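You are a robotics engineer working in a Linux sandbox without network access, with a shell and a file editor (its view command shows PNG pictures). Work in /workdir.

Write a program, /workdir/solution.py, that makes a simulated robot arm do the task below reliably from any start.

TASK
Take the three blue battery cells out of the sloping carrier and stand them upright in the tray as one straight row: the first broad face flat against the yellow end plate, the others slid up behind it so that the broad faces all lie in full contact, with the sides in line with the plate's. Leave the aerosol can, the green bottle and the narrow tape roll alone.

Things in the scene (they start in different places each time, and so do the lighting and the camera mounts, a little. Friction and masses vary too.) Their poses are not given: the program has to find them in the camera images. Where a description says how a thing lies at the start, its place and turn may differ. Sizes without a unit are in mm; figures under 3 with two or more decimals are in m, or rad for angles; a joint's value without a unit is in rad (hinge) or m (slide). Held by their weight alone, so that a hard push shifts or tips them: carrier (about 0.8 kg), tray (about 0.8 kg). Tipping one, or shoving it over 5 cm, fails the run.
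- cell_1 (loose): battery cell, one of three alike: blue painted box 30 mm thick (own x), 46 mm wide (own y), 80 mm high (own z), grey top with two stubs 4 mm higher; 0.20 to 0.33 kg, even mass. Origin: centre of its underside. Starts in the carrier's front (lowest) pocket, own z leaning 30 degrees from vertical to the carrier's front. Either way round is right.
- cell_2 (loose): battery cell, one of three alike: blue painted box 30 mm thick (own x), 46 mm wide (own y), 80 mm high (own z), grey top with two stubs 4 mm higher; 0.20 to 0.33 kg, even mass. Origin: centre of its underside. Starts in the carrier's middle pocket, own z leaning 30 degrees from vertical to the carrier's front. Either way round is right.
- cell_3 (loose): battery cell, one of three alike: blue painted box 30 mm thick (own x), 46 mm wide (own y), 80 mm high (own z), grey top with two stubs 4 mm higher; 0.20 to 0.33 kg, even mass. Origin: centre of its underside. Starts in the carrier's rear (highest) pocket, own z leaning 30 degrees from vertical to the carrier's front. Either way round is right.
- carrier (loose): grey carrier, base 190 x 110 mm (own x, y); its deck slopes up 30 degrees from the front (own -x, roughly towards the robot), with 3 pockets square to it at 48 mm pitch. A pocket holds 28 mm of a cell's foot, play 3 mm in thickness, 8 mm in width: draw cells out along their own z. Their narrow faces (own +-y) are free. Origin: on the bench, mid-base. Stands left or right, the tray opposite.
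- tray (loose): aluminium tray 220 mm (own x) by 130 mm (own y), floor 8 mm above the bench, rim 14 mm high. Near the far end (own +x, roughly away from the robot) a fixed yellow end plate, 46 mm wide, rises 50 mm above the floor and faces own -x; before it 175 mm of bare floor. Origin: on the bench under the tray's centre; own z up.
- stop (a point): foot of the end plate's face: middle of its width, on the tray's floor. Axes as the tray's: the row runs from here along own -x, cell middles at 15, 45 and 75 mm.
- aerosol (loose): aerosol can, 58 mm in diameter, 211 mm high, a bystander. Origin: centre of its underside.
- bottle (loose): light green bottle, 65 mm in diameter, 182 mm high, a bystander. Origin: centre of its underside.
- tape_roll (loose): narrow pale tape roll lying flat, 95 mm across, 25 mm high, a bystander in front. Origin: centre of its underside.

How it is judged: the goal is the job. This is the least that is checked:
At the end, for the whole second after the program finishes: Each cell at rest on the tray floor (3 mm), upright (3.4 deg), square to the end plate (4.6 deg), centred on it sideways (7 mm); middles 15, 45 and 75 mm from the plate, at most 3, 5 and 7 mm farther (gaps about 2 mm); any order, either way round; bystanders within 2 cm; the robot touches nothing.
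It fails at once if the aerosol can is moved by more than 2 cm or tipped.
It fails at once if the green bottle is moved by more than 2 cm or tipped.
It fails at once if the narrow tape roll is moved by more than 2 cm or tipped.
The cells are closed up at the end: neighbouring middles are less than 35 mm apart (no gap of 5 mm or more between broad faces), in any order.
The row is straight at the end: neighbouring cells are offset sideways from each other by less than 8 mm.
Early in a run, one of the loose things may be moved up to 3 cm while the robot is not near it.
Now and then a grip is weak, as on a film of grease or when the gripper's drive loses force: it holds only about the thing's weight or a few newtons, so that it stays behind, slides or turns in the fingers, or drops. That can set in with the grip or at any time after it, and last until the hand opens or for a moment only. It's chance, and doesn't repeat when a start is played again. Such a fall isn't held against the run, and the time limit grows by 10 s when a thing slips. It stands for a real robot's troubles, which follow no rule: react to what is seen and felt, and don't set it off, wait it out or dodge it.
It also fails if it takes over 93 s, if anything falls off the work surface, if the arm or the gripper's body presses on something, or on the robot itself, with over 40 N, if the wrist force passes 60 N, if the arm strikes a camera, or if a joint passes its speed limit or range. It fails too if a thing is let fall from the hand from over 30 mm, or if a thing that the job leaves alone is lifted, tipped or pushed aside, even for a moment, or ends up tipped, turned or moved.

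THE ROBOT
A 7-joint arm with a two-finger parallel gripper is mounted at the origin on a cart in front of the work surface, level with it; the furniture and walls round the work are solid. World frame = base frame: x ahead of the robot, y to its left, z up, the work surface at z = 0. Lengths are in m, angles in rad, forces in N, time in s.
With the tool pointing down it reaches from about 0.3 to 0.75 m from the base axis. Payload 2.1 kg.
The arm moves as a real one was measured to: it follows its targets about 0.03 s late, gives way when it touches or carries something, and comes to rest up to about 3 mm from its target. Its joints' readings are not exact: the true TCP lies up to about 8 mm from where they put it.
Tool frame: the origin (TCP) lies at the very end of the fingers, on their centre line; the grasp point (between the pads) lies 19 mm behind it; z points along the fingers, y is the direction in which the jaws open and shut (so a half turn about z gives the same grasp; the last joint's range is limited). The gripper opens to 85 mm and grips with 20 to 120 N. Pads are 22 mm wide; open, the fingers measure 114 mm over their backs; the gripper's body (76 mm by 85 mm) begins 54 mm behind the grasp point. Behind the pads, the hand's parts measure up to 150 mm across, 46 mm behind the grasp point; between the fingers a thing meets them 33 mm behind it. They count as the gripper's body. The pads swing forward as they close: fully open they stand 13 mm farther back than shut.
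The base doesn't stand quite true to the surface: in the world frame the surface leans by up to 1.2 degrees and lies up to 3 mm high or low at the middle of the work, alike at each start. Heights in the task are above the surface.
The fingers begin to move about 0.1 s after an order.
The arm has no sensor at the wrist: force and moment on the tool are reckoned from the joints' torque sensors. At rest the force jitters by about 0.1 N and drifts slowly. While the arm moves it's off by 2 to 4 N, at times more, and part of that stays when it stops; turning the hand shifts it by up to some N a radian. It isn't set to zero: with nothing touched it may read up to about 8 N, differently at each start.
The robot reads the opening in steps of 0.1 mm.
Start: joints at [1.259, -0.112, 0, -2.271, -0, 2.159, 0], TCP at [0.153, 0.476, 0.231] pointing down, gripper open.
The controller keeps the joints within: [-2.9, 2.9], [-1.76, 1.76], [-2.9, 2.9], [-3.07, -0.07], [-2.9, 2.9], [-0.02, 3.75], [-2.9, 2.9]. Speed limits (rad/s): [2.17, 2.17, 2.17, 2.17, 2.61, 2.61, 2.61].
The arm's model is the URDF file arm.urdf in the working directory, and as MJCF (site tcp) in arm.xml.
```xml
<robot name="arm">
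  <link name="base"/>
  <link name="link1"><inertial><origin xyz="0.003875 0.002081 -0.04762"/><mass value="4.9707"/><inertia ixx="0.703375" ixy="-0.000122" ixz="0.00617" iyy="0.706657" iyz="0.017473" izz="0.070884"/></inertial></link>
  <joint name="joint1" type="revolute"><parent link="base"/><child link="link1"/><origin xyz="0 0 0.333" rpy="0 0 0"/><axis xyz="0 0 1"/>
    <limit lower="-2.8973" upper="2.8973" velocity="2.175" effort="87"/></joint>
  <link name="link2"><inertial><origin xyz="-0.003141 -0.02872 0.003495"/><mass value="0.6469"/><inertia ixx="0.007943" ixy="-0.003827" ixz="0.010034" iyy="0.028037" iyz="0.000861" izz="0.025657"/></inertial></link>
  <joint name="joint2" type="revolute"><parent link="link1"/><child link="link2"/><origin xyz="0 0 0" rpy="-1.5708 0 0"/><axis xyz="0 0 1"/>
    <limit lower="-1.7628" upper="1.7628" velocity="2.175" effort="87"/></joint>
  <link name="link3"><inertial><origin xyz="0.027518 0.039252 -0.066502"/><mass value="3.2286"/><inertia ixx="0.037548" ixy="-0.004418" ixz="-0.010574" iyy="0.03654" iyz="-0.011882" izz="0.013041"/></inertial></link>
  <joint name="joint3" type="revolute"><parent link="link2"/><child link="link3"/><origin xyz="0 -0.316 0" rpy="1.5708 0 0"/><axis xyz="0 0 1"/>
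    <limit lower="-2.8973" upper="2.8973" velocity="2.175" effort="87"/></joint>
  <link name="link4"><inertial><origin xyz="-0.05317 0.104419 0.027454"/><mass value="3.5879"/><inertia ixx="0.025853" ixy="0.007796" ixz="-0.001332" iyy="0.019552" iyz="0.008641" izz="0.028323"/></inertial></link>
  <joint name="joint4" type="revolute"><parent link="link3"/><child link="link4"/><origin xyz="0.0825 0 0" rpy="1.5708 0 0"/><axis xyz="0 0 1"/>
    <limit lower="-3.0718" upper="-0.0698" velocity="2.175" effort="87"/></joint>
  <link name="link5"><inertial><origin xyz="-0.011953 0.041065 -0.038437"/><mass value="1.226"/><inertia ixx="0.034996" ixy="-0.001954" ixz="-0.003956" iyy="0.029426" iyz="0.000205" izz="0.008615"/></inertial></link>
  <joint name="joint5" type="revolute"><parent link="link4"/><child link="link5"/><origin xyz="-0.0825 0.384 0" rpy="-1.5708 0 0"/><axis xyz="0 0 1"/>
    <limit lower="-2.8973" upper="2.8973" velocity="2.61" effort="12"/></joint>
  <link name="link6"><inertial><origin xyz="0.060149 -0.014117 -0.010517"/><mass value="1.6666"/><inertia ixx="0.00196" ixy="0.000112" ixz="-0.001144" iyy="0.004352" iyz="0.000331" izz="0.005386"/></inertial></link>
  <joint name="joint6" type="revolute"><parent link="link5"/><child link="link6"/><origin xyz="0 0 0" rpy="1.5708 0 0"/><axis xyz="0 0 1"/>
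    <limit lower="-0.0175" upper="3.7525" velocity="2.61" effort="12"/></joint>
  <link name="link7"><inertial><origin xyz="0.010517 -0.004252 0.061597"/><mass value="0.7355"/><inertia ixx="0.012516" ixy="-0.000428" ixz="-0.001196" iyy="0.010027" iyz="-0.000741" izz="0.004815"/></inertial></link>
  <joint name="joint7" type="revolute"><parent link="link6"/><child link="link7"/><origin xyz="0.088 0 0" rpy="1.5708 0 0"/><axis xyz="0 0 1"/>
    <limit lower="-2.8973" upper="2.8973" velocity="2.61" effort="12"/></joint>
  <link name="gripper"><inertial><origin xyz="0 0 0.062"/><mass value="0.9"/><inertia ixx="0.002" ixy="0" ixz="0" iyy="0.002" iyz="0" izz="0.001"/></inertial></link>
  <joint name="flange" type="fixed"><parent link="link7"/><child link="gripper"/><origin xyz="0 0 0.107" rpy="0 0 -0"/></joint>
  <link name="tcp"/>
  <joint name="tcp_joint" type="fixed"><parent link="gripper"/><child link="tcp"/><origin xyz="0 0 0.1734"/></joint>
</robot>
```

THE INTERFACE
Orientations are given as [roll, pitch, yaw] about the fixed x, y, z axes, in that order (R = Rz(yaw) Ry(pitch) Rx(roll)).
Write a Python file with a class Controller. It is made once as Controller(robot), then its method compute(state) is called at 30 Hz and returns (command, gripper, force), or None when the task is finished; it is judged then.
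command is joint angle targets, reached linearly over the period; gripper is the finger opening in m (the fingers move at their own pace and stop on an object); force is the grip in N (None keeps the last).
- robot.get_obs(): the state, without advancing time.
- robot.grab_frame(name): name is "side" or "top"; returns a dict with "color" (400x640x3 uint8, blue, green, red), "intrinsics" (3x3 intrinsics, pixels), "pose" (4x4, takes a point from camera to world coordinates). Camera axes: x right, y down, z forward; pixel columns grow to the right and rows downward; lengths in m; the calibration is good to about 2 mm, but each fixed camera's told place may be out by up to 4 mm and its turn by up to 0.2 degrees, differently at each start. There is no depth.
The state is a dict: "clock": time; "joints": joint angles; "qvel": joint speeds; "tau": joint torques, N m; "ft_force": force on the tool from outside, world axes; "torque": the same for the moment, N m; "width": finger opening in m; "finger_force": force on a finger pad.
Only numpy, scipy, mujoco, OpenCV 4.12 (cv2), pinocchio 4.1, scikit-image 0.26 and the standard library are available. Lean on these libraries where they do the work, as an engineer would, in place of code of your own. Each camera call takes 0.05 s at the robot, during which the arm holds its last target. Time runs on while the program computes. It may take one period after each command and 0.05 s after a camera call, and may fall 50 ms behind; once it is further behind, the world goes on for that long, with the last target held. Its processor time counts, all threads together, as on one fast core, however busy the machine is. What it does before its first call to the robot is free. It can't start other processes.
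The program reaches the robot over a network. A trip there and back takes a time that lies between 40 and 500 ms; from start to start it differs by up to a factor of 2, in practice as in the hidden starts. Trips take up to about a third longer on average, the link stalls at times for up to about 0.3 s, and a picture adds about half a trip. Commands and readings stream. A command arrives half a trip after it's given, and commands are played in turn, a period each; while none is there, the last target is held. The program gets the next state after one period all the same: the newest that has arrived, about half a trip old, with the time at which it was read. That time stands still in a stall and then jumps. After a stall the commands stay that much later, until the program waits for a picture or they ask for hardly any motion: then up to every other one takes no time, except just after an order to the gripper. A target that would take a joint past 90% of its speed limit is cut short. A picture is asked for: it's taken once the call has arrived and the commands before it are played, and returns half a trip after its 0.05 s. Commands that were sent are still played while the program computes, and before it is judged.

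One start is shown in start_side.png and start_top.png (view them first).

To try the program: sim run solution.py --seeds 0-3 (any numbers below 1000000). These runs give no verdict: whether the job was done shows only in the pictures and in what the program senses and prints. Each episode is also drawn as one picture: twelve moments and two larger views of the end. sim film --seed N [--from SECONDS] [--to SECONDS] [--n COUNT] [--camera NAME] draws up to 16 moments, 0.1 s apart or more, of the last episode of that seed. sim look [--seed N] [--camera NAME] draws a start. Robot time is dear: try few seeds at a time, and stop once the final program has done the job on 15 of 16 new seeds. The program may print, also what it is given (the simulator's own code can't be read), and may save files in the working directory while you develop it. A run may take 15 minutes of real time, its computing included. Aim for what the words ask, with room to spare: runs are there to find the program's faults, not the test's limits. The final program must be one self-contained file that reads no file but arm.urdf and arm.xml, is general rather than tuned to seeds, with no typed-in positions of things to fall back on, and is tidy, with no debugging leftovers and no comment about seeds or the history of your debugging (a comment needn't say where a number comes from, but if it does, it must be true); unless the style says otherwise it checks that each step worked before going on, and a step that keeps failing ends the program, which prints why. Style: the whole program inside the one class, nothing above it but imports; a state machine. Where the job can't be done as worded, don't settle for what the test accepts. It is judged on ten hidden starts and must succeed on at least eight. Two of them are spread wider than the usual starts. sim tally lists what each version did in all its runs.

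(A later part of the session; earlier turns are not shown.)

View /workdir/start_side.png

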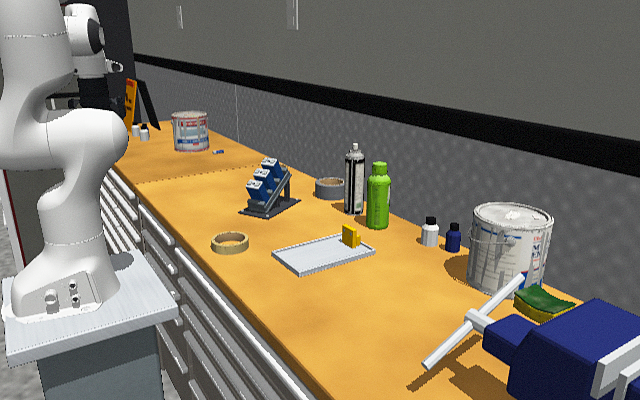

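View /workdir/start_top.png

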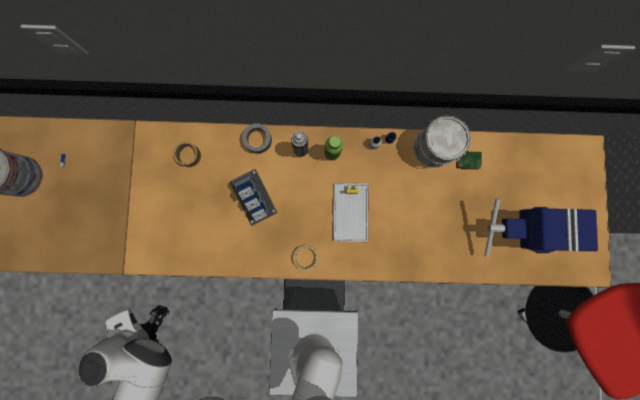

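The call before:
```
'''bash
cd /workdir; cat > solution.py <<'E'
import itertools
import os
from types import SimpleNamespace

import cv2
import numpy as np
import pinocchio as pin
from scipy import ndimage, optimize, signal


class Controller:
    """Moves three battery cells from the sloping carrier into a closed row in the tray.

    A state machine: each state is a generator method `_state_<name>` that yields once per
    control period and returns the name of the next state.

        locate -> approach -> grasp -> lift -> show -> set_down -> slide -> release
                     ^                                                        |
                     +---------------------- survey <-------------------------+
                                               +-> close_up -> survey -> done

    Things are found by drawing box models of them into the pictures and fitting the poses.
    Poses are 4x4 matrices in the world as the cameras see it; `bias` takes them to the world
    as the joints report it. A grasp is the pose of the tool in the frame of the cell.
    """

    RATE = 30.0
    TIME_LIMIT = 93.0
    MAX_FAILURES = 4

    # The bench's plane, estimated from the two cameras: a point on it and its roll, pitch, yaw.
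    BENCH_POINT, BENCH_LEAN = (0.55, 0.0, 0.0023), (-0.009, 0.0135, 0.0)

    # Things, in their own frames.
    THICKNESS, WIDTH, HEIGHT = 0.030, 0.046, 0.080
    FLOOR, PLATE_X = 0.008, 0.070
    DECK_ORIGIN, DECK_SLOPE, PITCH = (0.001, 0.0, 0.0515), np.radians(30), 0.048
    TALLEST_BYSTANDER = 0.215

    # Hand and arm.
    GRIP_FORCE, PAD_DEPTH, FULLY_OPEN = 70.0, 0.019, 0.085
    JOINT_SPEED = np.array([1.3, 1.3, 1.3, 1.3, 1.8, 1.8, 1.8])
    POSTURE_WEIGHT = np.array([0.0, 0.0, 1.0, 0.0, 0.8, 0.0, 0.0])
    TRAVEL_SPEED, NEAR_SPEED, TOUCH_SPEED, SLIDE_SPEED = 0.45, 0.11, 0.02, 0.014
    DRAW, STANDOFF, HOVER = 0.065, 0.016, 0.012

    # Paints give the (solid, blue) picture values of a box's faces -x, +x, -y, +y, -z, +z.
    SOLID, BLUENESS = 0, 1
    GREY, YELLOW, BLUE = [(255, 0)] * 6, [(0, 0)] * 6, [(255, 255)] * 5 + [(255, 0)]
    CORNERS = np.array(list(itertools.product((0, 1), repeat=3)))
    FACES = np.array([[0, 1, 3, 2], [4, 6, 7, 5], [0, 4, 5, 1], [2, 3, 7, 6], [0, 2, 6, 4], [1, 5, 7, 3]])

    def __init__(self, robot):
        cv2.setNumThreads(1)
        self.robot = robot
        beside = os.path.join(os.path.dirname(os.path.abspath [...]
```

                box((x + 0.01, side * 0.012 - 0.003, self.FLOOR), (x + 0.028, side * 0.012 + 0.003, 0.038), self.YELLOW)]
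        deck = self.deck = self._pose(self.DECK_ORIGIN, (0, -self.DECK_SLOPE, 0))
        self.carrier_model = [box((-0.095, -0.055, 0), (0.095, 0.055, 0.005), foot=first),
                              box((0.052, -0.03, 0), (0.068, 0.03, 0.08), foot=first),
                              box((-0.08, -0.036, -0.008), (0.08, 0.036, 0), foot=first, frame=deck)]
        for x in self.PITCH * (np.arange(4) - 1.5):
            self.carrier_model.append(box((x - 0.0075, -0.027, 0), (x + 0.0075, 0.027, 0.028), frame=deck))
        for x, y in itertools.product(self.PITCH * np.arange(-1, 2), (-0.03, 0.03)):
            self.carrier_model.append(box((x - 0.03, y - 0.003, 0), (x + 0.03, y + 0.003, 0.015), frame=deck))
        self.pedestal_model = [box((-0.15, -0.1, 0), (0.09, 0.1, 0.42))]
        self.cell_skin = self._skin(self.cell_model[1:2])
        self.hand_skins = {}
        grid = np.mgrid[0.31:0.9:0.01, -0.6:0.6:0.01, 0.01:0.22:0.02]
        self.grid = np.moveaxis(grid, 0, -1)

    def _hand_model(self, opening):
        """Boxes in the tool frame: the two fingers, their links, the body and the wrist with its lug."""
        inner, tip = opening / 2, -0.013 * (max(opening - 0.022, 0) / self.FULLY_OPEN) ** 2
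        return [self._box((-0.011, -inner - 0.0145, -0.052), (0.011, -inner, tip)),
                self._box((-0.011, inner, -0.052), (0.011, inner + 0.0145, tip)),
                self._box((-0.019, -inner - 0.032, -0.11), (0.019, inner + 0.032, -0.052)),
                self._box((-0.038, -0.042, -0.175), (0.038, 0.042, -0.073)),
                self._box((-0.045, -0.032, -0.215), (0.09, 0.032, -0.175), frame=self._pose(rpy=(0, 0, np.pi / 4)))]

    def _skin(self, model):
        """Points about a centimetre apart on the surfaces of a model's boxes."""
        skins = []
        for points, _ in model:
            edges = points[[4, 2, 1]] - points[0]
            axes = [np.linspace(0, 1, int(size / 0.012) + 2) for size in np.linalg.norm(edges, axis=1)]
            shares = np.array(list(itertools.product(*axes)))
            skins.append(points[0] + shares[(shares % 1 == 0).any(axis=1)] @ edges)
        return np.vstack(skins)

    def _arm_balls(self, q):
        """Centres and radii of balls that cover the arm from the shoulder to the wrist."""
        tool = self._tool(q)
        joints = [self.arm_data.oMi[i].translation - self.bias for i in (2, 3, 4, 5, 7)]
        chain = joints + [tool[:3, 3] - 0.2 * tool[:3, 2]]
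        centres = np.vstack([np.linspace(a, b, 6)[1:] for a, b in zip(chain, chain[1:])])
        return centres, np.repeat([0.07, 0.07, 0.07, 0.06, 0.046], 5)

    def _pocket(self, index, carrier=None):
        return (self.carrier if carrier is None else carrier) @ self.deck @ self._pose(((index - 1) * self.PITCH, 0, 0))

    def _slot(self, index):
        return self.tray @ self._pose((self.PLATE_X - (index + 0.5) * self.THICKNESS, 0, self.FLOOR))

    def _cells(self, poses):
        return [box for pose in poses for box in self._placed(self.cell_model, pose)]

    def _carrier_boxes(self, carrier):
        return self._placed(self.carrier_model, carrier) + self._cells(self._pocket(i, carrier) for i in self.pockets)

    def _tray_boxes(self, tray):
        on_tray = tray @ np.linalg.inv(self.tray)
        return self._placed(self.tray_model, tray) + self._cells(on_tray @ cell for cell in self.row)

    def _scene(self):
        return self._tray_boxes(self.tray) + self._carrier_boxes(self.carrier) + self._cells(self.loose)

    def _row_error(self, cell, index):
        """How a cell stands to a slot: distance behind it, offset sideways, turn and tilt."""
        local = np.linalg.inv(self._slot(index)) @ cell
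        turn = (np.arctan2(local[1, 0], local[0, 0]) + np.pi / 2) % np.pi - np.pi / 2
        return -local[0, 3], local[1, 3], turn, np.arccos(min(local[2, 2], 1.0))

    def _sort_cells(self):
        """Splits the cells outside the carrier into those that form the row and the loose ones."""
        cells, self.row = self.row + self.loose, []
        for index in range(3):
            for cell in cells:
                behind, aside, turn, tilt = self._row_error(cell, index)
                if -0.006 < behind < 0.012 and abs(aside) < self.side_tolerance[index] and max(abs(turn), tilt) < 0.12:
                    self.row.append(cell)
                    cells = [other for other in cells if other is not cell]
                    break
            else:
                break
        self.loose = cells

    # ------------------------------------------------------------------ planning

    def _obstacles(self, without=None):
        """The known boxes as (centres, axes, half sizes), leaving out the cell at the pose `without`."""
        boxes = self._scene() + self.pedestal_model
        points = np.array([p for p, paint in boxes if paint is not self.BLUE])
        if without is not None:
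            points = points[np.linalg.norm(points[:, 8] - without[:3, 3], axis=1) > 1e-6]
        edges = points[:, [4, 2, 1]] - points[:, :1]
        sizes = np.linalg.norm(edges, axis=2)
        return points[:, :8].mean(axis=1), edges / sizes[..., None], sizes / 2

    def _distance(self, points, obstacles, radii=0.0):
        """The least distance from balls to the boxes, the bench and the clutter, up to 3 cm."""
        distance = (points - self.bench[:3, 3]) @ self.bench[:3, 2]
        index = np.round((points[:, :2] - self.grid[0, 0, 0, :2]) / 0.01).T
        over = points[:, 2] - ndimage.map_coordinates(self.clutter, index, order=0, cval=-1.0)
        least = min(0.03, (np.minimum(distance, over) - radii).min())
        reach = np.max(radii) + 0.03
        low, high = points.min(axis=0) - reach, points.max(axis=0) + reach
        for centre, axes, half in zip(*obstacles):
            extent = half @ np.abs(axes)
            if (centre + extent > low).all() and (centre - extent < high).all():
                outside = np.abs(axes @ (points - centre).T) - half[:, None]
                gaps = np.linalg.norm(np.maximum(outside, 0), axis=0) + np.minimum(outside.max(axis=0), 0)
                least = min(least, (gaps - radii).min())
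        return least

    def _hand_clearance(self, tool, opening, obstacles):
        key = round(opening / 0.004)
        if key not in self.hand_skins:
            self.hand_skins[key] = self._skin(self._hand_model(key * 0.004))
        return self._distance(self._apply(tool, self.hand_skins[key]), obstacles)

    def _clearance(self, q, opening, obstacles, grasp=None):
        """The room around wrist, hand and, with a grasp, the held cell."""
        tool = self._tool(q)
        centres, radii = self._arm_balls(q)
        room = min(self._hand_clearance(tool, opening, obstacles), self._distance(centres[12:], obstacles, radii[12:]))
        if grasp is not None:
            room = min(room, self._distance(self._apply(tool @ np.linalg.inv(grasp), self.cell_skin), obstacles))
        return room

    def _stroke(self, tool, offset, opening, obstacles, margin=0.003):
        """Joint angles at `tool` if the arm fits there and can move straight by `offset`, else None."""
        away = self._shifted(tool, offset)
        q = self._reach(tool)
        if q is None or self._clearance(q, opening, obstacles) < margin:
            return None
        q_away = self._reach(away, q)
        if q_away is None or np.abs(q_away - q).max() > 0.9 or self._clearance(q_away, opening, obstacles) < margin:
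            return None
        return q

    def _grasps(self, cell):
        """Grasps (grasp, span) that come from above, those along the cell and deep ones first."""
        options = []
        for across, degrees, shallow, flip in itertools.product((0, 1), range(-165, 181, 15), (0, 1, 2), (0, 1)):
            angle = np.radians(degrees)
            centre = self.HEIGHT / 2 + (0.015 if abs(degrees) <= 90 else -0.015)
            grasp = (self._pose((0, 0, centre), (0, angle, across * np.pi / 2))
                     @ self._pose((0, 0, 0.006 * (1 + shallow) - self.PAD_DEPTH), (np.pi, 0, flip * np.pi)))
            tool = cell @ grasp
            if tool[2, 2] < -0.45 and abs(tool[2, 1]) < 0.7:
                wrist_turn = np.arctan2(tool[1, 3], tool[0, 3]) - np.arctan2(tool[0, 1], -tool[1, 1])
                slant = np.degrees(np.arccos(min(-tool[2, 2], 1.0)))
                cost = abs(degrees) + 2 * max(slant - 45, 0) + 12 * shallow + 60 * across - 5 * np.cos(wrist_turn)
                options.append((cost, grasp, self.THICKNESS if across else self.WIDTH))
        return [option[1:] for option in sorted(options, key=lambda option: option[0])]

    def _plan_pick(self):
        """Chooses a cell (loose ones first) and a grasp that takes it as far towards the row as can be."""
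        slot = self._slot(min(len(self.row), 2))
        targets = [(cell, None) for cell in sorted(self.loose, key=lambda cell: np.linalg.norm((cell - slot)[:3, 3]))]
        targets += [(self._pocket(index), index) for index in sorted(self.pockets)]
        everything = self._obstacles()
        for cell, pocket in targets:
            others, best, tried = self._obstacles(without=cell), None, 0
            seated = cell[2, 2] > 0.7 and any(np.linalg.norm((cell - self._pocket(i))[:3, 3]) < 0.025 for i in range(3))
            for grasp, span in self._grasps(cell):
                tool = cell @ grasp
                lift = self.DRAW * (cell[:3, 2] if seated else np.array([0, 0, 0.7]))
                back = lift if seated else -self.DRAW * tool[:3, 2]
                for opening in (span + 0.036, span + 0.022):
                    if self._hand_clearance(tool, opening, everything) > 0.003:
                        break
                else:
                    continue
                q = self._stroke(tool, back, opening, everything)
                if q is None or self._reach(self._shifted(tool, lift), q) is None:
                    continue
                place = self._plan_place(grasp, span, others, 3 if best is None else best.place.rank)
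                if place is not None:
                    best = SimpleNamespace(cell=cell, pocket=pocket, grasp=grasp, span=span, tool=tool, q=q, lift=lift,
                                           hover=self._shifted(tool, back), opening=opening, place=place)
                tried += 1
                if best is not None and (best.place.in_row or tried >= (6 if best.place.rank == 1 else 16)):
                    break
            if best is not None:
                return best
        return None

    def _destinations(self, span):
        """Cell poses by rank: 0 before the row, 1 upright on a free spot, 2 lying ready for a new grasp."""
        count = len(self.row)
        if span == self.WIDTH and count < 3:
            gap = max(self._row_error(self.row[-1], count - 1)[0], 0.0) if count else 0.0
            for turn in (0, np.pi):
                yield 0, self._slot(count) @ self._pose((-self.STANDOFF - gap, 0, 0), (0, 0, turn))
        spots = [(-0.06, 0, self.FLOOR)] + [(x, y, 0) for x in (-0.04, 0.04) for y in (-0.14, 0.14)]
        for spot, turn in itertools.product(spots, (0, np.pi, np.pi / 2, -np.pi / 2)):
            yield 1, self.tray @ self._pose(spot, (0, 0, turn))
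        for spot, turn, face in itertools.product(spots, (np.pi / 2, -np.pi / 2), (np.pi / 2, -np.pi / 2)):
            middle = self._pose(np.add(spot, (0, 0, self.THICKNESS / 2)), (0, face, turn))
            yield 2, self.tray @ middle @ self._pose((0, 0, -self.HEIGHT / 2))

    def _plan_place(self, grasp, span, obstacles=None, below_rank=3):
        """The best place where a cell so held can be put down and let go, or None."""
        obstacles, opening = obstacles or self._obstacles(), span + 0.022
        for rank, cell in self._destinations(span):
            if rank >= below_rank:
                break
            tool = cell @ grasp
            if tool[2, 2] > -0.2 or self._hand_clearance(tool, opening, obstacles) < 0.003:
                continue
            if self._distance(self._apply(self._shifted(cell, (0, 0, 0.01)), self.cell_skin), obstacles) < 0.006:
                continue
            q = self._stroke(tool, -0.05 * tool[:3, 2], opening, obstacles)
            if q is not None and rank == 0:
                home = self._reach(self._shifted(tool, self.tray[:3, 0] * (self.STANDOFF + 0.004)), q)
                if home is None or self._clearance(home, opening, obstacles) < 0.002:
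                    continue
            if q is not None:
                return SimpleNamespace(cell=cell, q=q, rank=rank, in_row=rank == 0)
        return None

    def _plan_show(self):
        """Joint angles that hold the cell over the tray with the hand leaning out of the top view."""
        in_tray = np.linalg.inv(self.tray) @ self.place.cell @ self.grasp
        lean, foot = np.arcsin(in_tray[0, 2]), np.linalg.inv(self.tray) @ self.place.cell
        obstacles = self._obstacles()
        for wanted, (x, z) in itertools.product((0.6, 0.45, 0.3), ((-0.015, 0.05), (0.0, 0.1), (0.05, 0.11))):
            tilt = self._pose(foot[:3, 3] + (x, 0, z), (0, -max(wanted - lean, 0), 0)) @ self._pose(-foot[:3, 3])
            q = self._reach(self.tray @ tilt @ in_tray, self.place.q)
            if q is not None and self._clearance(q, self.pick.span, obstacles, self.grasp) > 0.012:
                return q
        return None

    # ------------------------------------------------------------------ pictures

    def _look(self, names=("top", "side")):
        """Takes pictures and turns each into two maps: `solid` (not bench-coloured) and `blue`."""
        frames = [self.robot.grab_frame(name) for name in names]
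        self.obs = self.robot.get_obs()
        views = []
        for name, frame in zip(names, frames):
            view = SimpleNamespace(name=name, image=frame["color"].astype(np.float32), lens=np.array(frame["intrinsics"]),
                                   pose=self._shifted(np.array(frame["pose"]), self.camera_shift[name]))
            self._make_maps(view)
            view.free = self._unhidden(view)
            views.append(view)
        return views

    def _make_maps(self, view):
        blue, _, red = cv2.split(view.image)
        warmth = (red - blue) / (red + 10)
        sample = warmth[::4, ::4]
        view.warmth = warmth / np.median(sample[sample > 0.35])
        view.maps = (np.clip((0.85 - view.warmth) / 0.6, 0, 1), np.clip(blue - self.white[view.name] * red, 0, 75) / 55)

    def _unhidden(self, view):
        """A mask of the pixels that the robot does not hide."""
        q = np.array(self.obs["joints"], float)
        hidden = np.zeros(view.image.shape[:2], np.uint8)
        for centre, radius in zip(*self._arm_balls(q)):
            size = view.lens[0, 0] * (radius + 0.025) / ((centre - view.pose[:3, 3]) @ view.pose[:3, 2])
            cv2.circle(hidden, self._project(view, centre).round().astype(int).tolist(), int(size), 1, -1)
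        hand = [points for points, _ in self._placed(self._hand_model(self.obs["width"]), self._tool(q))]
        if self.grasp is not None:
            hand.pop(int(np.argmax([np.linalg.norm(finger[8] - view.pose[:3, 3]) for finger in hand[:2]])))
        for points in hand:
            cv2.fillConvexPoly(hidden, cv2.convexHull(self._project(view, points[:8]).round().astype(np.int32)), 1)
        return cv2.dilate(hidden, np.ones((5, 5))) == 0

    @staticmethod
    def _project(view, points):
        pixels = (points - view.pose[:3, 3]) @ (view.pose[:3, :3] @ view.lens.T)
        return pixels[..., :2] / pixels[..., 2:]

    def _back_project(self, view, pixels, height):
        """Where the rays through pixels are at a height over the bench."""
        rays = np.c_[pixels, np.ones(len(pixels))] @ np.linalg.inv(view.lens).T @ view.pose[:3, :3].T
        eye, up = view.pose[:3, 3], self.bench[:3, 2]
        return eye + rays * ((height - (eye - self.bench[:3, 3]) @ up) / (rays @ up))[:, None]

    def _window(self, view, boxes, margin):
        pixels = self._project(view, np.vstack([points[:8] for points, _ in boxes]))
        size = np.array(view.image.shape[1::-1])
        low = np.clip(pixels.min(axis=0) - margin, 0, size - 2).astype(int)
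        high = np.clip(pixels.max(axis=0) + margin + 1, low + 2, size).astype(int)
        return np.s_[low[1]:high[1], low[0]:high[0]]

    def _draw(self, view, boxes, channel, window=None):
        """What one of the view's maps would show of the boxes, drawn fourfold and blurred like a picture."""
        rows, columns = window or np.s_[0:view.image.shape[0], 0:view.image.shape[1]]
        size = (columns.stop - columns.start, rows.stop - rows.start)
        points, eye = np.array([box[0] for box in boxes]), view.pose[:3, 3]
        pixels = self._project(view, points[:, :8]) - (columns.start, rows.start)
        outlines = np.round((pixels * 4 + 1.5) * 16).astype(np.int32)[:, self.FACES]
        middles = points[:, self.FACES].mean(axis=2)
        facing = ((middles - middles.mean(axis=1, keepdims=True)) * (eye - middles)).sum(axis=2) > 0
        facing &= ((pixels.max(axis=1) > 0) & (pixels.min(axis=1) < size)).all(axis=1)[:, None]
        order = np.argsort(-np.linalg.norm(points[:, 8] - eye, axis=1).round(6), kind="stable")
        canvas = np.zeros((4 * size[1], 4 * size[0]), np.uint8)
        for place, face in zip(*np.nonzero(facing[order])):
            box = order[place]
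            cv2.fillConvexPoly(canvas, np.ascontiguousarray(outlines[box, face]), boxes[box][1][face][channel], 8, 4)
        drawn = cv2.resize(canvas, size, interpolation=cv2.INTER_AREA).astype(np.float32) / 255
        return cv2.GaussianBlur(drawn, (5, 5), 0.7)

    def _layers(self, views, around, margin, channels):
        """The patches in which to compare; `channels` gives the maps to use for each camera."""
        layers = []
        for view in views:
            window = self._window(view, around, margin)
            free = view.free[window]
            layers += [(view, channel, window, free) for channel in channels[view.name] if free.sum() > 20]
        return layers

    def _mismatch(self, layers, boxes):
        """Drawn minus seen, per pixel. How strong the blue comes out is left open, within bounds."""
        parts = [np.zeros(1)]
        for view, channel, window, free in layers:
            drawn, seen = self._draw(view, boxes, channel, window)[free], view.maps[channel][window][free]
            if channel == self.BLUENESS:
                drawn, seen = drawn - drawn.mean(), seen - seen.mean()
                drawn *= np.clip(drawn @ seen / (drawn @ drawn + 1e-6), 0.6, 1.4)
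            parts.append(drawn - seen)
        return np.concatenate(parts)

    @staticmethod
    def _fit(mismatch, steps, stiffness=0.0, evaluations=12):
        """Robust least squares from zero; `steps` are changes of about a third of a pixel."""
        steps = np.array(steps, float)

        def residuals(units):
            return np.r_[mismatch(units * steps), stiffness * units]

        def jacobian(units):
            return np.transpose([residuals(units + d) - residuals(units - d) for d in np.eye(len(steps))]) / 2

        result = optimize.least_squares(residuals, np.zeros(len(steps)), jacobian, loss="soft_l1", f_scale=0.3,
                                        x_scale=4.0, ftol=2e-3, xtol=1e-2, max_nfev=evaluations)
        return result.x * steps, result.cost

    def _support(self, views, cell, others):
        """How much of the blue that a cell at this pose would show is seen: near 1 if it is there."""
        boxes, seen, expected, stray = self._cells([cell]), 0.0, 0.0, 0.0
        for view, channel, window, free in self._layers(views, boxes, 3, dict(top=[1], side=[1])):
            without, drawn = (self._draw(view, scene, channel, window)[free] for scene in (others, others + boxes))
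            own, blue = np.maximum(drawn - without, 0), view.maps[channel][window][free]
            seen, expected = seen + own @ np.minimum(blue * 1.5, 1), expected + own.sum()
            stray += ((blue > 0.5) & (drawn < 0.1)).sum()
        return (seen - stray + 5) / (expected + 5)

    # ------------------------------------------------------------------ finding things

    def _find_fixtures(self, top):
        """Rough poses of the pale tray and the dark carrier from their outlines in the top view."""
        solid = cv2.morphologyEx((top.maps[self.SOLID] > 0.5).astype(np.uint8), cv2.MORPH_OPEN, np.ones((5, 5)))
        grey = top.image.mean(axis=2)
        pale = grey > 0.85 * np.median(grey[np.abs(top.warmth - 1) < 0.2])
        patches = {"tray": cv2.morphologyEx(solid * pale, cv2.MORPH_OPEN, np.ones((9, 9)))}
        for name, size in (("tray", (0.215, 0.125)), ("carrier", (0.19, 0.11))):
            found = []
            for outline in cv2.findContours(patches[name], cv2.RETR_LIST, cv2.CHAIN_APPROX_NONE)[0]:
                points = self._apply(np.linalg.inv(self.bench), self._back_project(top, outline[:, 0], 0.01))[:, :2]
                (x, y), sides, angle = cv2.minAreaRect(points.astype(np.float32))
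                yaw = (np.radians(angle + (90 if sides[1] > sides[0] else 0)) + np.pi / 2) % np.pi - np.pi / 2
                if x > 0.3 and np.hypot(x, y) < 0.85:
                    found.append((np.abs(np.subtract(sorted(sides)[::-1], size)).sum(), self._on_bench(x, y, yaw)))
            misfit, pose = min(found, key=lambda item: item[0], default=(1.0, None))
            if misfit > 0.09:
                return False
            setattr(self, name, pose)
            tray = self._draw(top, self._placed(self.tray_model, self.tray), self.SOLID) > 0.1
            patches["carrier"] = cv2.morphologyEx(solid * ~ndimage.binary_dilation(tray, iterations=2),
                                                  cv2.MORPH_OPEN, np.ones((9, 9)))
        return True

    def _track(self, layers, pose, boxes_at):
        """Refits a pose on the bench."""
        def moved(change):
            return pose @ self._pose((*change[:2], 0), (0, 0, change[2]))
        change, _ = self._fit(lambda change: self._mismatch(layers, boxes_at(moved(change))), (0.001, 0.001, 0.01), 0.05, 20)
        return moved(change)

    def _track_tray(self, views):
        rest = self._carrier_boxes(self.carrier) + self._cells(self.loose)
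        for _ in range(2):
            layers = self._layers(views, self._tray_boxes(self.tray), 6, dict(top=[self.SOLID], side=[]))
            tray = self._track(layers, self.tray, lambda pose: self._tray_boxes(pose) + rest)
            shift = np.linalg.norm((tray - self.tray)[:3, 3])
            self.row = [tray @ np.linalg.inv(self.tray) @ cell for cell in self.row]
            self.tray = tray
            if shift < 0.006:
                break
            self._say(f"the tray lies {1e3 * shift:.0f} mm from where it was expected")

    def _track_fixtures(self, views):
        self._track_tray(views)
        rest = self._tray_boxes(self.tray) + self._cells(self.loose)
        for _ in range(2):
            layers = self._layers(views, self._carrier_boxes(self.carrier), 6, dict(top=[self.SOLID, self.BLUENESS], side=[]))
            before, self.carrier = self.carrier, self._track(layers, self.carrier, lambda pose: self._carrier_boxes(pose) + rest)
            if np.linalg.norm((before - self.carrier)[:3, 3]) < 0.006:
                break

    def _register_cameras(self, views):
        """Takes the white balance from the tray and shifts the cameras so that both see the same scene."""
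        side, scene = views[1], self._scene()
        for view in views:
            floor = self._draw(view, self._placed(self.tray_model, self.tray), self.SOLID) > 0.99
            floor &= (view.image.min(axis=2) > 90) & (view.maps[self.SOLID] > 0.5)
            if floor.any():
                self.white[view.name] = float(np.median(view.image[floor, 0] / view.image[floor, 2]))
            self._make_maps(view)
        layers = self._layers([side], self._carrier_boxes(self.carrier), 5, dict(side=[self.SOLID, self.BLUENESS]))
        layers += self._layers([side], self._tray_boxes(self.tray), 5, dict(side=[self.SOLID]))
        shift, _ = self._fit(lambda d: self._mismatch(layers, self._placed(scene, self._pose(d))), [0.001] * 3, 0.25)
        # Neither camera is the better one, so the level part of their disagreement is split evenly.
        half = shift * (0.5, 0.5, 0.0)
        self.tray, self.carrier = self._shifted(self.tray, half), self._shifted(self.carrier, half)
        self.camera_shift = {"top": half, "side": half - shift}
        for view in views:
            view.pose = self._shifted(view.pose, self.camera_shift[view.name])
            cells = self._draw(view, self._scene(), self.SOLID) > 0.1
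            foreign = (view.maps[self.BLUENESS] > 0.4) & ~ndimage.binary_dilation(cells, iterations=4)
            self.foreign_blue[view.name] = ndimage.binary_dilation(ndimage.binary_opening(foreign), iterations=3)

    def _map_clutter(self, views):
        """A height map of everything else on the bench: columns that no camera sees the bench through."""
        filled = np.ones(self.grid.shape[:3], bool)
        for view in views:
            covered = ((view.warmth < 0.78) | (view.image[..., 1] > 1.15 * view.image[..., 2])).astype(np.uint8)
            if view.name == "top":
                own = (self._draw(view, self._scene(), self.SOLID) > 0.05).astype(np.uint8)
                covered &= 1 - cv2.dilate(own, np.ones((5, 5)))
            covered = self.covered[view.name] = np.where(view.free, covered, self.covered.get(view.name, 0))
            pixels = self._project(view, self.grid).round().reshape(-1, 2).T[::-1]
            widened = cv2.dilate(covered.astype(np.uint8), np.ones((3, 3) if view.name == "top" else (5, 5)))
            filled &= ndimage.map_coordinates(widened, pixels, order=0, cval=1).reshape(filled.shape) > 0
        levels = np.cumprod(filled, axis=2).sum(axis=2)
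        heights = np.where(levels > 0, np.minimum(0.01 + 0.02 * levels, self.TALLEST_BYSTANDER), -1.0)
        self.clutter = ndimage.grey_dilation(heights, size=3)

    def _update_scene(self, views):
        """Refits everything and searches for missing cells. Returns whether all three are accounted for."""
        self.grasp = None
        self._track_fixtures(views)
        for index in list(self.pockets):
            self.pockets.remove(index)
            if self._support(views, self._pocket(index), self._scene()) > 0.5:
                self.pockets.append(index)
        self.loose, self.row = self.row + self.loose, []
        for _ in range(len(self.loose)):
            cell = self.loose.pop(0)
            others = self._scene()
            cell = self._fit_cell(self._cell_layers(views, cell, 6), cell, others, resting=True)[0]
            if self._support(views, cell, others) > 0.65:
                self.loose.append(cell)
        while len(self.pockets) + len(self.loose) < 3 and self._search(views):
            pass
        self._sort_cells()
        for index, cell in enumerate(self.row):
            behind, aside, turn, _ = self._row_error(cell, index)
            self._say(f"  row {index + 1}: {1e3 * behind:+.1f} mm back, {1e3 * aside:+.1f} mm aside, {np.degrees(turn):+.1f} deg")
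        for cell in self.loose:
            self._say(f"  loose cell at {cell[:3, 3].round(3)}, axis {cell[:3, 2].round(2)}")
        complete = len(self.pockets) + len(self.row) + len(self.loose) == 3
        if complete:
            self._map_clutter(views)
        return complete

    def _cell_layers(self, views, cell, margin):
        return self._layers(views, self._cells([cell]), margin, dict(top=[self.SOLID, self.BLUENESS], side=[self.BLUENESS]))

    def _fit_cell(self, layers, cell, others, resting, evaluations=12):
        """Refits a cell's pose, freely or as it rests on a level support. Returns it and its cost."""
        middle = self._apply(cell, np.array([0, 0, self.HEIGHT / 2]))
        pivot = self._shifted(self.bench, middle - self.bench[:3, 3])
        local = np.linalg.inv(pivot) @ cell

        def moved(change):
            x, y, yaw, z, roll, pitch = np.r_[change, 0, 0, 0][:6]
            return pivot @ self._pose((x, y, z), (roll, pitch, yaw)) @ local
        steps = (0.001, 0.001, 0.04, 0.001, 0.04, 0.04)[:3 if resting else 6]
        change, cost = self._fit(lambda change: self._mismatch(layers, others + self._cells([moved(change)])),
                                 steps, 0.04, evaluations)
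        return moved(change), cost

    def _rested(self, middle, rotation):
        """The pose of a cell so turned that lies on the tray's floor or the bench under `middle`."""
        in_tray = self._apply(np.linalg.inv(self.tray), middle)
        support = self.FLOOR if (np.abs(in_tray[:2]) < (0.105, 0.06)).all() else 0.0
        rise = np.abs(self.tray[:3, 2] @ rotation) @ (self.THICKNESS, self.WIDTH, self.HEIGHT) / 2
        return self._centred(self._apply(self.tray, np.r_[in_tray[:2], support + rise]), rotation)

    def _centred(self, middle, rotation):
        return pin.SE3(rotation, middle - rotation[:, 2] * self.HEIGHT / 2).homogeneous

    def _blue_spots(self, views, scene):
        """Points at which there is blue that nothing known explains, the likeliest first."""
        blobs = {}
        for view in views:
            known = ndimage.binary_dilation(self._draw(view, scene, self.BLUENESS) > 0.2, iterations=2)
            extra = (view.maps[self.BLUENESS] > 0.4) & view.free & ~known & ~self.foreign_blue[view.name]
            _, _, stats, centres = cv2.connectedComponentsWithStats(extra.astype(np.uint8))
            blobs[view.name] = [(area, centre[None]) for area, centre in zip(stats[1:, 4], centres[1:]) if area >= 15]
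        (top, side), spots = views, []
        heights = np.arange(0.01, 0.2, 0.004)
        for (area, pixel), (other_area, other) in itertools.product(blobs["top"], blobs["side"]):
            ray = self._back_project(top, pixel.repeat(len(heights), axis=0), heights)
            misses = np.linalg.norm(self._project(side, ray) - other, axis=1)
            if misses.min() < 8:
                spots.append((area + other_area, ray[misses.argmin()]))
        spots += [(area, self._back_project(top, pixel, 0.03)[0]) for area, pixel in blobs["top"]]
        spots += [(area, self._back_project(side, pixel, 0.042)[0]) for area, pixel in blobs["side"]]
        return [spot for _, spot in sorted(spots, key=lambda item: -item[0]) if spot[0] > 0.25 and np.hypot(*spot[:2]) < 0.85]

    def _search(self, views):
        """Looks for one missing cell, in any pose, and adds it to the scene. Returns whether it found one."""
        others = self._scene()
        empty = [index for index in range(3) if index not in self.pockets]
        for index in empty:
            if self._support(views, self._pocket(index), others) > 0.8:
                self.pockets.append(index)
                return True
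        attitudes = [(0, 0), (np.pi, 0), (0, np.pi / 2), (np.pi / 2, 0), (0, 0.55), (0, 1.1), (0, 2.1)]
        turns = [self.bench[:3, :3] @ pin.rpy.rpyToMatrix(roll, pitch, yaw)
                 for roll, pitch in attitudes for yaw in np.linspace(0, 2 * np.pi, 14, endpoint=False)]
        for spot in self._blue_spots(views, others)[:3]:
            layers = self._layers(views, [self._box(spot - 0.055, spot + 0.055)], 0,
                                  dict(top=[self.SOLID, self.BLUENESS], side=[self.BLUENESS]))
            guesses = [self._centred(spot, turn) if spot[2] > 0.06 else self._rested(spot, turn) for turn in turns]
            guesses += [self._pocket(index) for index in empty]
            guesses.sort(key=lambda cell: np.square(self._mismatch(layers, others + self._cells([cell]))).sum())
            fits = [self._fit_cell(layers, cell, others, False, 5) for cell in guesses[:4]]
            cell = min(fits, key=lambda fit: fit[1])[0]
            middle = self._apply(cell, np.array([0, 0, self.HEIGHT / 2]))
            twins = [cell[:3, :3] @ pin.rpy.rpyToMatrix(roll, 0.0, yaw) for roll in (0.0, np.pi) for yaw in (0.0, np.pi / 2)]
            cell, cost = min((self._fit_cell(layers, self._centred(middle, turn), others, False, 7) for turn in twins),
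                             key=lambda fit: fit[1])
            flat = self._lay_flat(cell)
            if flat is not None:
                flat, flat_cost = self._fit_cell(layers, flat, others, True)
                cell = flat if flat_cost < cost + 2.0 else cell
            if self._support(views, cell, others) > 0.55:
                self.loose.append(cell)
                return True
        return False

    def _lay_flat(self, cell):
        """The nearest pose flat on a face, or None if the cell is far from lying so."""
        up = self.bench[:3, 2]
        rises = up @ cell[:3, :3]
        axis = np.abs(rises).argmax()
        if abs(rises[axis]) < 0.96:
            return None
        level = pin.Quaternion.FromTwoVectors(cell[:3, axis] * np.sign(rises[axis]), up).toRotationMatrix()
        return self._rested(self._apply(cell, np.array([0, 0, self.HEIGHT / 2])), level @ cell[:3, :3])

    def _inspect_held(self, views, sideways):
        """Corrects the grasp from how the cell is seen between the pads. Returns whether it has slipped.

        The pads centre the cell, so a sideways offset is the arm's disagreement with the cameras.
        """
        pads = self._tool(measured=True) @ self._pose((0, 0, -self.PAD_DEPTH))
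        held = np.linalg.inv(self.grasp @ self._pose((0, 0, -self.PAD_DEPTH)))
        others = self._scene()
        layers = self._layers(views, self._cells([pads @ held]), 14, dict(top=[self.BLUENESS], side=[self.BLUENESS]))

        def seen(change):
            x, z, pitch, y = np.r_[change, 0][:4]
            return pads @ self._pose((x, y, z), (0, pitch, 0)) @ held

        def fit(start):
            steps = (0.001, 0.001, 0.03, 0.001)[:len(start)]
            change, cost = self._fit(lambda d: self._mismatch(layers, others + self._cells([seen(start + d)])), steps, 0.08)
            return start + change, cost
        change, cost = fit(np.zeros(4 if sideways else 3))
        if self._support(views, seen(change), others) < 0.75:
            starts = [np.array([0, z, pitch, 0][:len(change)]) for z in (0.0, 0.018) for pitch in (-0.6, 0.0, 0.6)]
            change, cost = min(map(fit, starts), key=lambda item: item[1])
            if self._support(views, seen(change), others) < 0.6:
                self._say("the held cell is not clearly seen")
                return False
        slipped = abs(change[2]) > 0.07 or np.hypot(*change[:2]) > 0.009
        if slipped:
            self._say(f"the cell has moved in the fingers: {1e3 * np.hypot(*change[:2]):.0f} mm, {np.degrees(change[2]):.0f} deg")
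        else:
            # A small turn is within the noise of the fit: keep the foot where it is seen, not the turn.
            foot = seen(change)[:3, 3]
            change[2] = 0.0
            change[:2] += ((foot - seen(change)[:3, 3]) @ pads[:3, :3])[[0, 2]] / 2
        self.grasp = np.linalg.inv(seen(change[:3])) @ self._tool(measured=True)
        if sideways:
            self.bias = self.bias - change[3] * pads[:3, 1]
        return slipped
E
cat > dev.py <<'E'
import pickle, time, os
exec(open("/workdir/solution.py").read())
Base=Controller
class Rec:
    def __init__(s,r): s.r=r; s.fr=[]
    def get_obs(s): return s.r.get_obs()
    def grab_frame(s,n):
        f=s.r.grab_frame(n); s.fr.append((n,f,s.r.get_obs())); return f
class Controller(Base):
    def __init__(s,r):
        super().__init__(Rec(r)); s.log=[]; s.prev=None; s.snaps=[]; s.cpu=0
    def _look(s,*a):
        v=super()._look(*a)
        keys="bias camera_shift white covered foreign_blue clutter tray carrier pockets row loose last_seen pick place grasp obs q opening state".split()
        s.snaps.append((len(s.robot.fr),len(v),pickle.dumps({k:getattr(s,k) for k in keys})))
        return v
    def _inspect_held(s,views,sideways):
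        g=s.grasp;r=super()._inspect_held(views,sideways)
        print("      inspect",sideways,"dG",((s.grasp-g)[:3,3]*1e3).round(1),"bias",(s.bias*1e3).round(1));return r
    def compute(s,st):
        t=time.process_time()
        try: o=super().compute(st)
        except Exception:
            import traceback; print(traceback.format_exc()); o=None
        t=time.process_time()-t
        if s.state!=s.prev: print("   [%s %.1f]"%(s.state,st["clock"]),end=""); s.prev=s.state
        if t>.3: print("(cpu %.2f)"%t,end="")
        s.log.append(dict(st,state=s.state,q=s.q,pc=s._tool()[:3,3],pm=s._tool(measured=True)[:3,3],ax=None if s.tray is None else s.tray[:3,:3]))
        if o is None or (st["clock"]>91 and not hasattr(s,"sv")):
            s.sv=1
            f="/workdir/data/r%d_%d.pkl"%(time.time()*1000,os.getpid())
            pickle.dump(dict(log=s.log,fr=s.robot.fr,snaps=s.snaps),open(f,"wb")); print("\nFILE",f)
        return o
E
cat > run.sh <<'E'
sim run ${2:-dev.py} --seeds $1 > log.txt; cat log.txt; awk '/^seed/{s=$2; sub(":","",s)} /FILE/{system("mv "$2" data/run"s".pkl")}' log.txt
E
cat > off.py <<'E'
import pickle,time,sys,numpy as np,cv2
from solution import Controller
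np.set_printoptions(precision=4,suppress=True,linewidth=200)
class Fake:
    def __init__(s,d): s.d=d
    def get_obs(s): return s.d["st"]
    def grab_frame(s,n): return s.d[n]
def start(seed):
    d=pickle.load(open(f"data/s{seed}.pkl","rb"));c=Controller(Fake(d));c.obs=d["st"];c.q=d["st"]["joints"]
    for _ in c._state_locate():pass
    return c
if __name__=="__main__":
  ims=[]
  for s in range(16):
    t=time.process_time();c=start(s);t1=time.process_time()
    v=c._look();ok=c._update_scene(v);t2=time.process_time()
    o=[]
    for k in range(3):
        p=c._plan_pick();c.pick=p;c.place=p.place;c.grasp=p.grasp;c.pockets.remove(p.pocket)
        o.append((round(np.degrees(np.arcsin(p.grasp[0,2]))),p.place.rank,round(p.opening*1e3),c._plan_show() is not None));c.row.append(c._slot(k))
    t3=time.process_time()
    print(s,ok,c.tray[:2,3],c.carrier[:2,3],c.camera_shift["side"],c.white,o,"%.2f %.2f %.2f"%(t1-t,t2-t1,t3-t2))
    ims.append(cv2.resize(np.clip(c.clutter[::-1,::-1]*1100+20,0,255).astype(np.uint8),None,fx=4,fy=4,interpolation=0))
  cv2.imwrite("z.png",np.vstack([np.hstack(ims[i*4:i*4+4]) for i in range(4)]))
E
OMP_NUM_THREADS=1 python off.py
```

View /workdir/z.png

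```text
0 True [ 0.6174 -0.197 ] [0.5461 0.1882] [0.0028 0.0013 0.0004] {'top': 0.9781420826911926, 'side': 1.008547067642212} [(0, 0, 82, True), (0, 0, 82, True), (0, 0, 82, True)] 0.31 0.07 0.07
1 True [0.5963 0.175 ] [ 0.4521 -0.1559] [-0.0056 -0.0018  0.007 ] {'top': 0.9527027010917664, 'side': 0.9712918400764465} [(0, 0, 82, True), (0, 0, 82, True), (0, 0, 82, True)] 0.41 0.07 0.07
2 True [ 0.5401 -0.166 ] [0.5358 0.2695] [ 0.0027  0.0001 -0.0051] {'top': 1.0, 'side': 1.0340425968170166} [(0, 0, 82, True), (0, 0, 82, True), (0, 0, 82, True)] 0.33 0.07 0.06
3 True [0.5852 0.2506] [ 0.4736 -0.1124] [-0.0044 -0.0081  0.0087] {'top': 1.022099494934082, 'side': 1.0329413414001465} [(0, 0, 82, True), (0, 0, 82, True), (0, 0, 82, True)] 0.28 0.06 0.06
4 True [ 0.499  -0.2122] [0.5323 0.2334] [ 0.0005  0.0046 -0.0032] {'top': 1.017045497894287, 'side': 0.9868420958518982} [(0, 0, 82, True), (0, 0, 82, True), (0, 0, 82, True)] 0.25 0.05 0.06
5 True [0.6291 0.1226] [ 0.5807 -0.2089] [-0.0012 -0.0023 -0.0015] {'top': 1.0289016962051392, 'side': 0.9959016442298889} [(0, 0, 82, True), (0, 0, 82, True), (0, 0, 82, True)] 0.29 0.08 0.08
6 True [ 0.5518 -0.0986] [0.5279 0.2688] [-0.0008 -0.0005 -0.0035] {'top': 0.9735099077224731, 'side': 1.0663506984710693} [(0, 0, 82, True), (0, 0, 82, True), (0, 0, 82, True)] 0.25 0.06 0.06
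7 True [0.6063 0.1227] [ 0.4725 -0.2099] [-0.0008 -0.0061  0.004 ] {'top': 0.9937106966972351, 'side': 1.0120482444763184} [(0, 0, 82, True), (0, 0, 82, True), (0, 0, 82, True)] 0.34 0.06 0.08
Traceback (most recent call last):
  File "/workdir/off.py", line 19, in <module>
    p=c._plan_pick();c.pick=p;c.place=p.place;c.grasp=p.grasp;c.pockets.remove(p.pocket)
                                      ^^^^^^^
AttributeError: 'NoneType' object has no attribute 'place'
```

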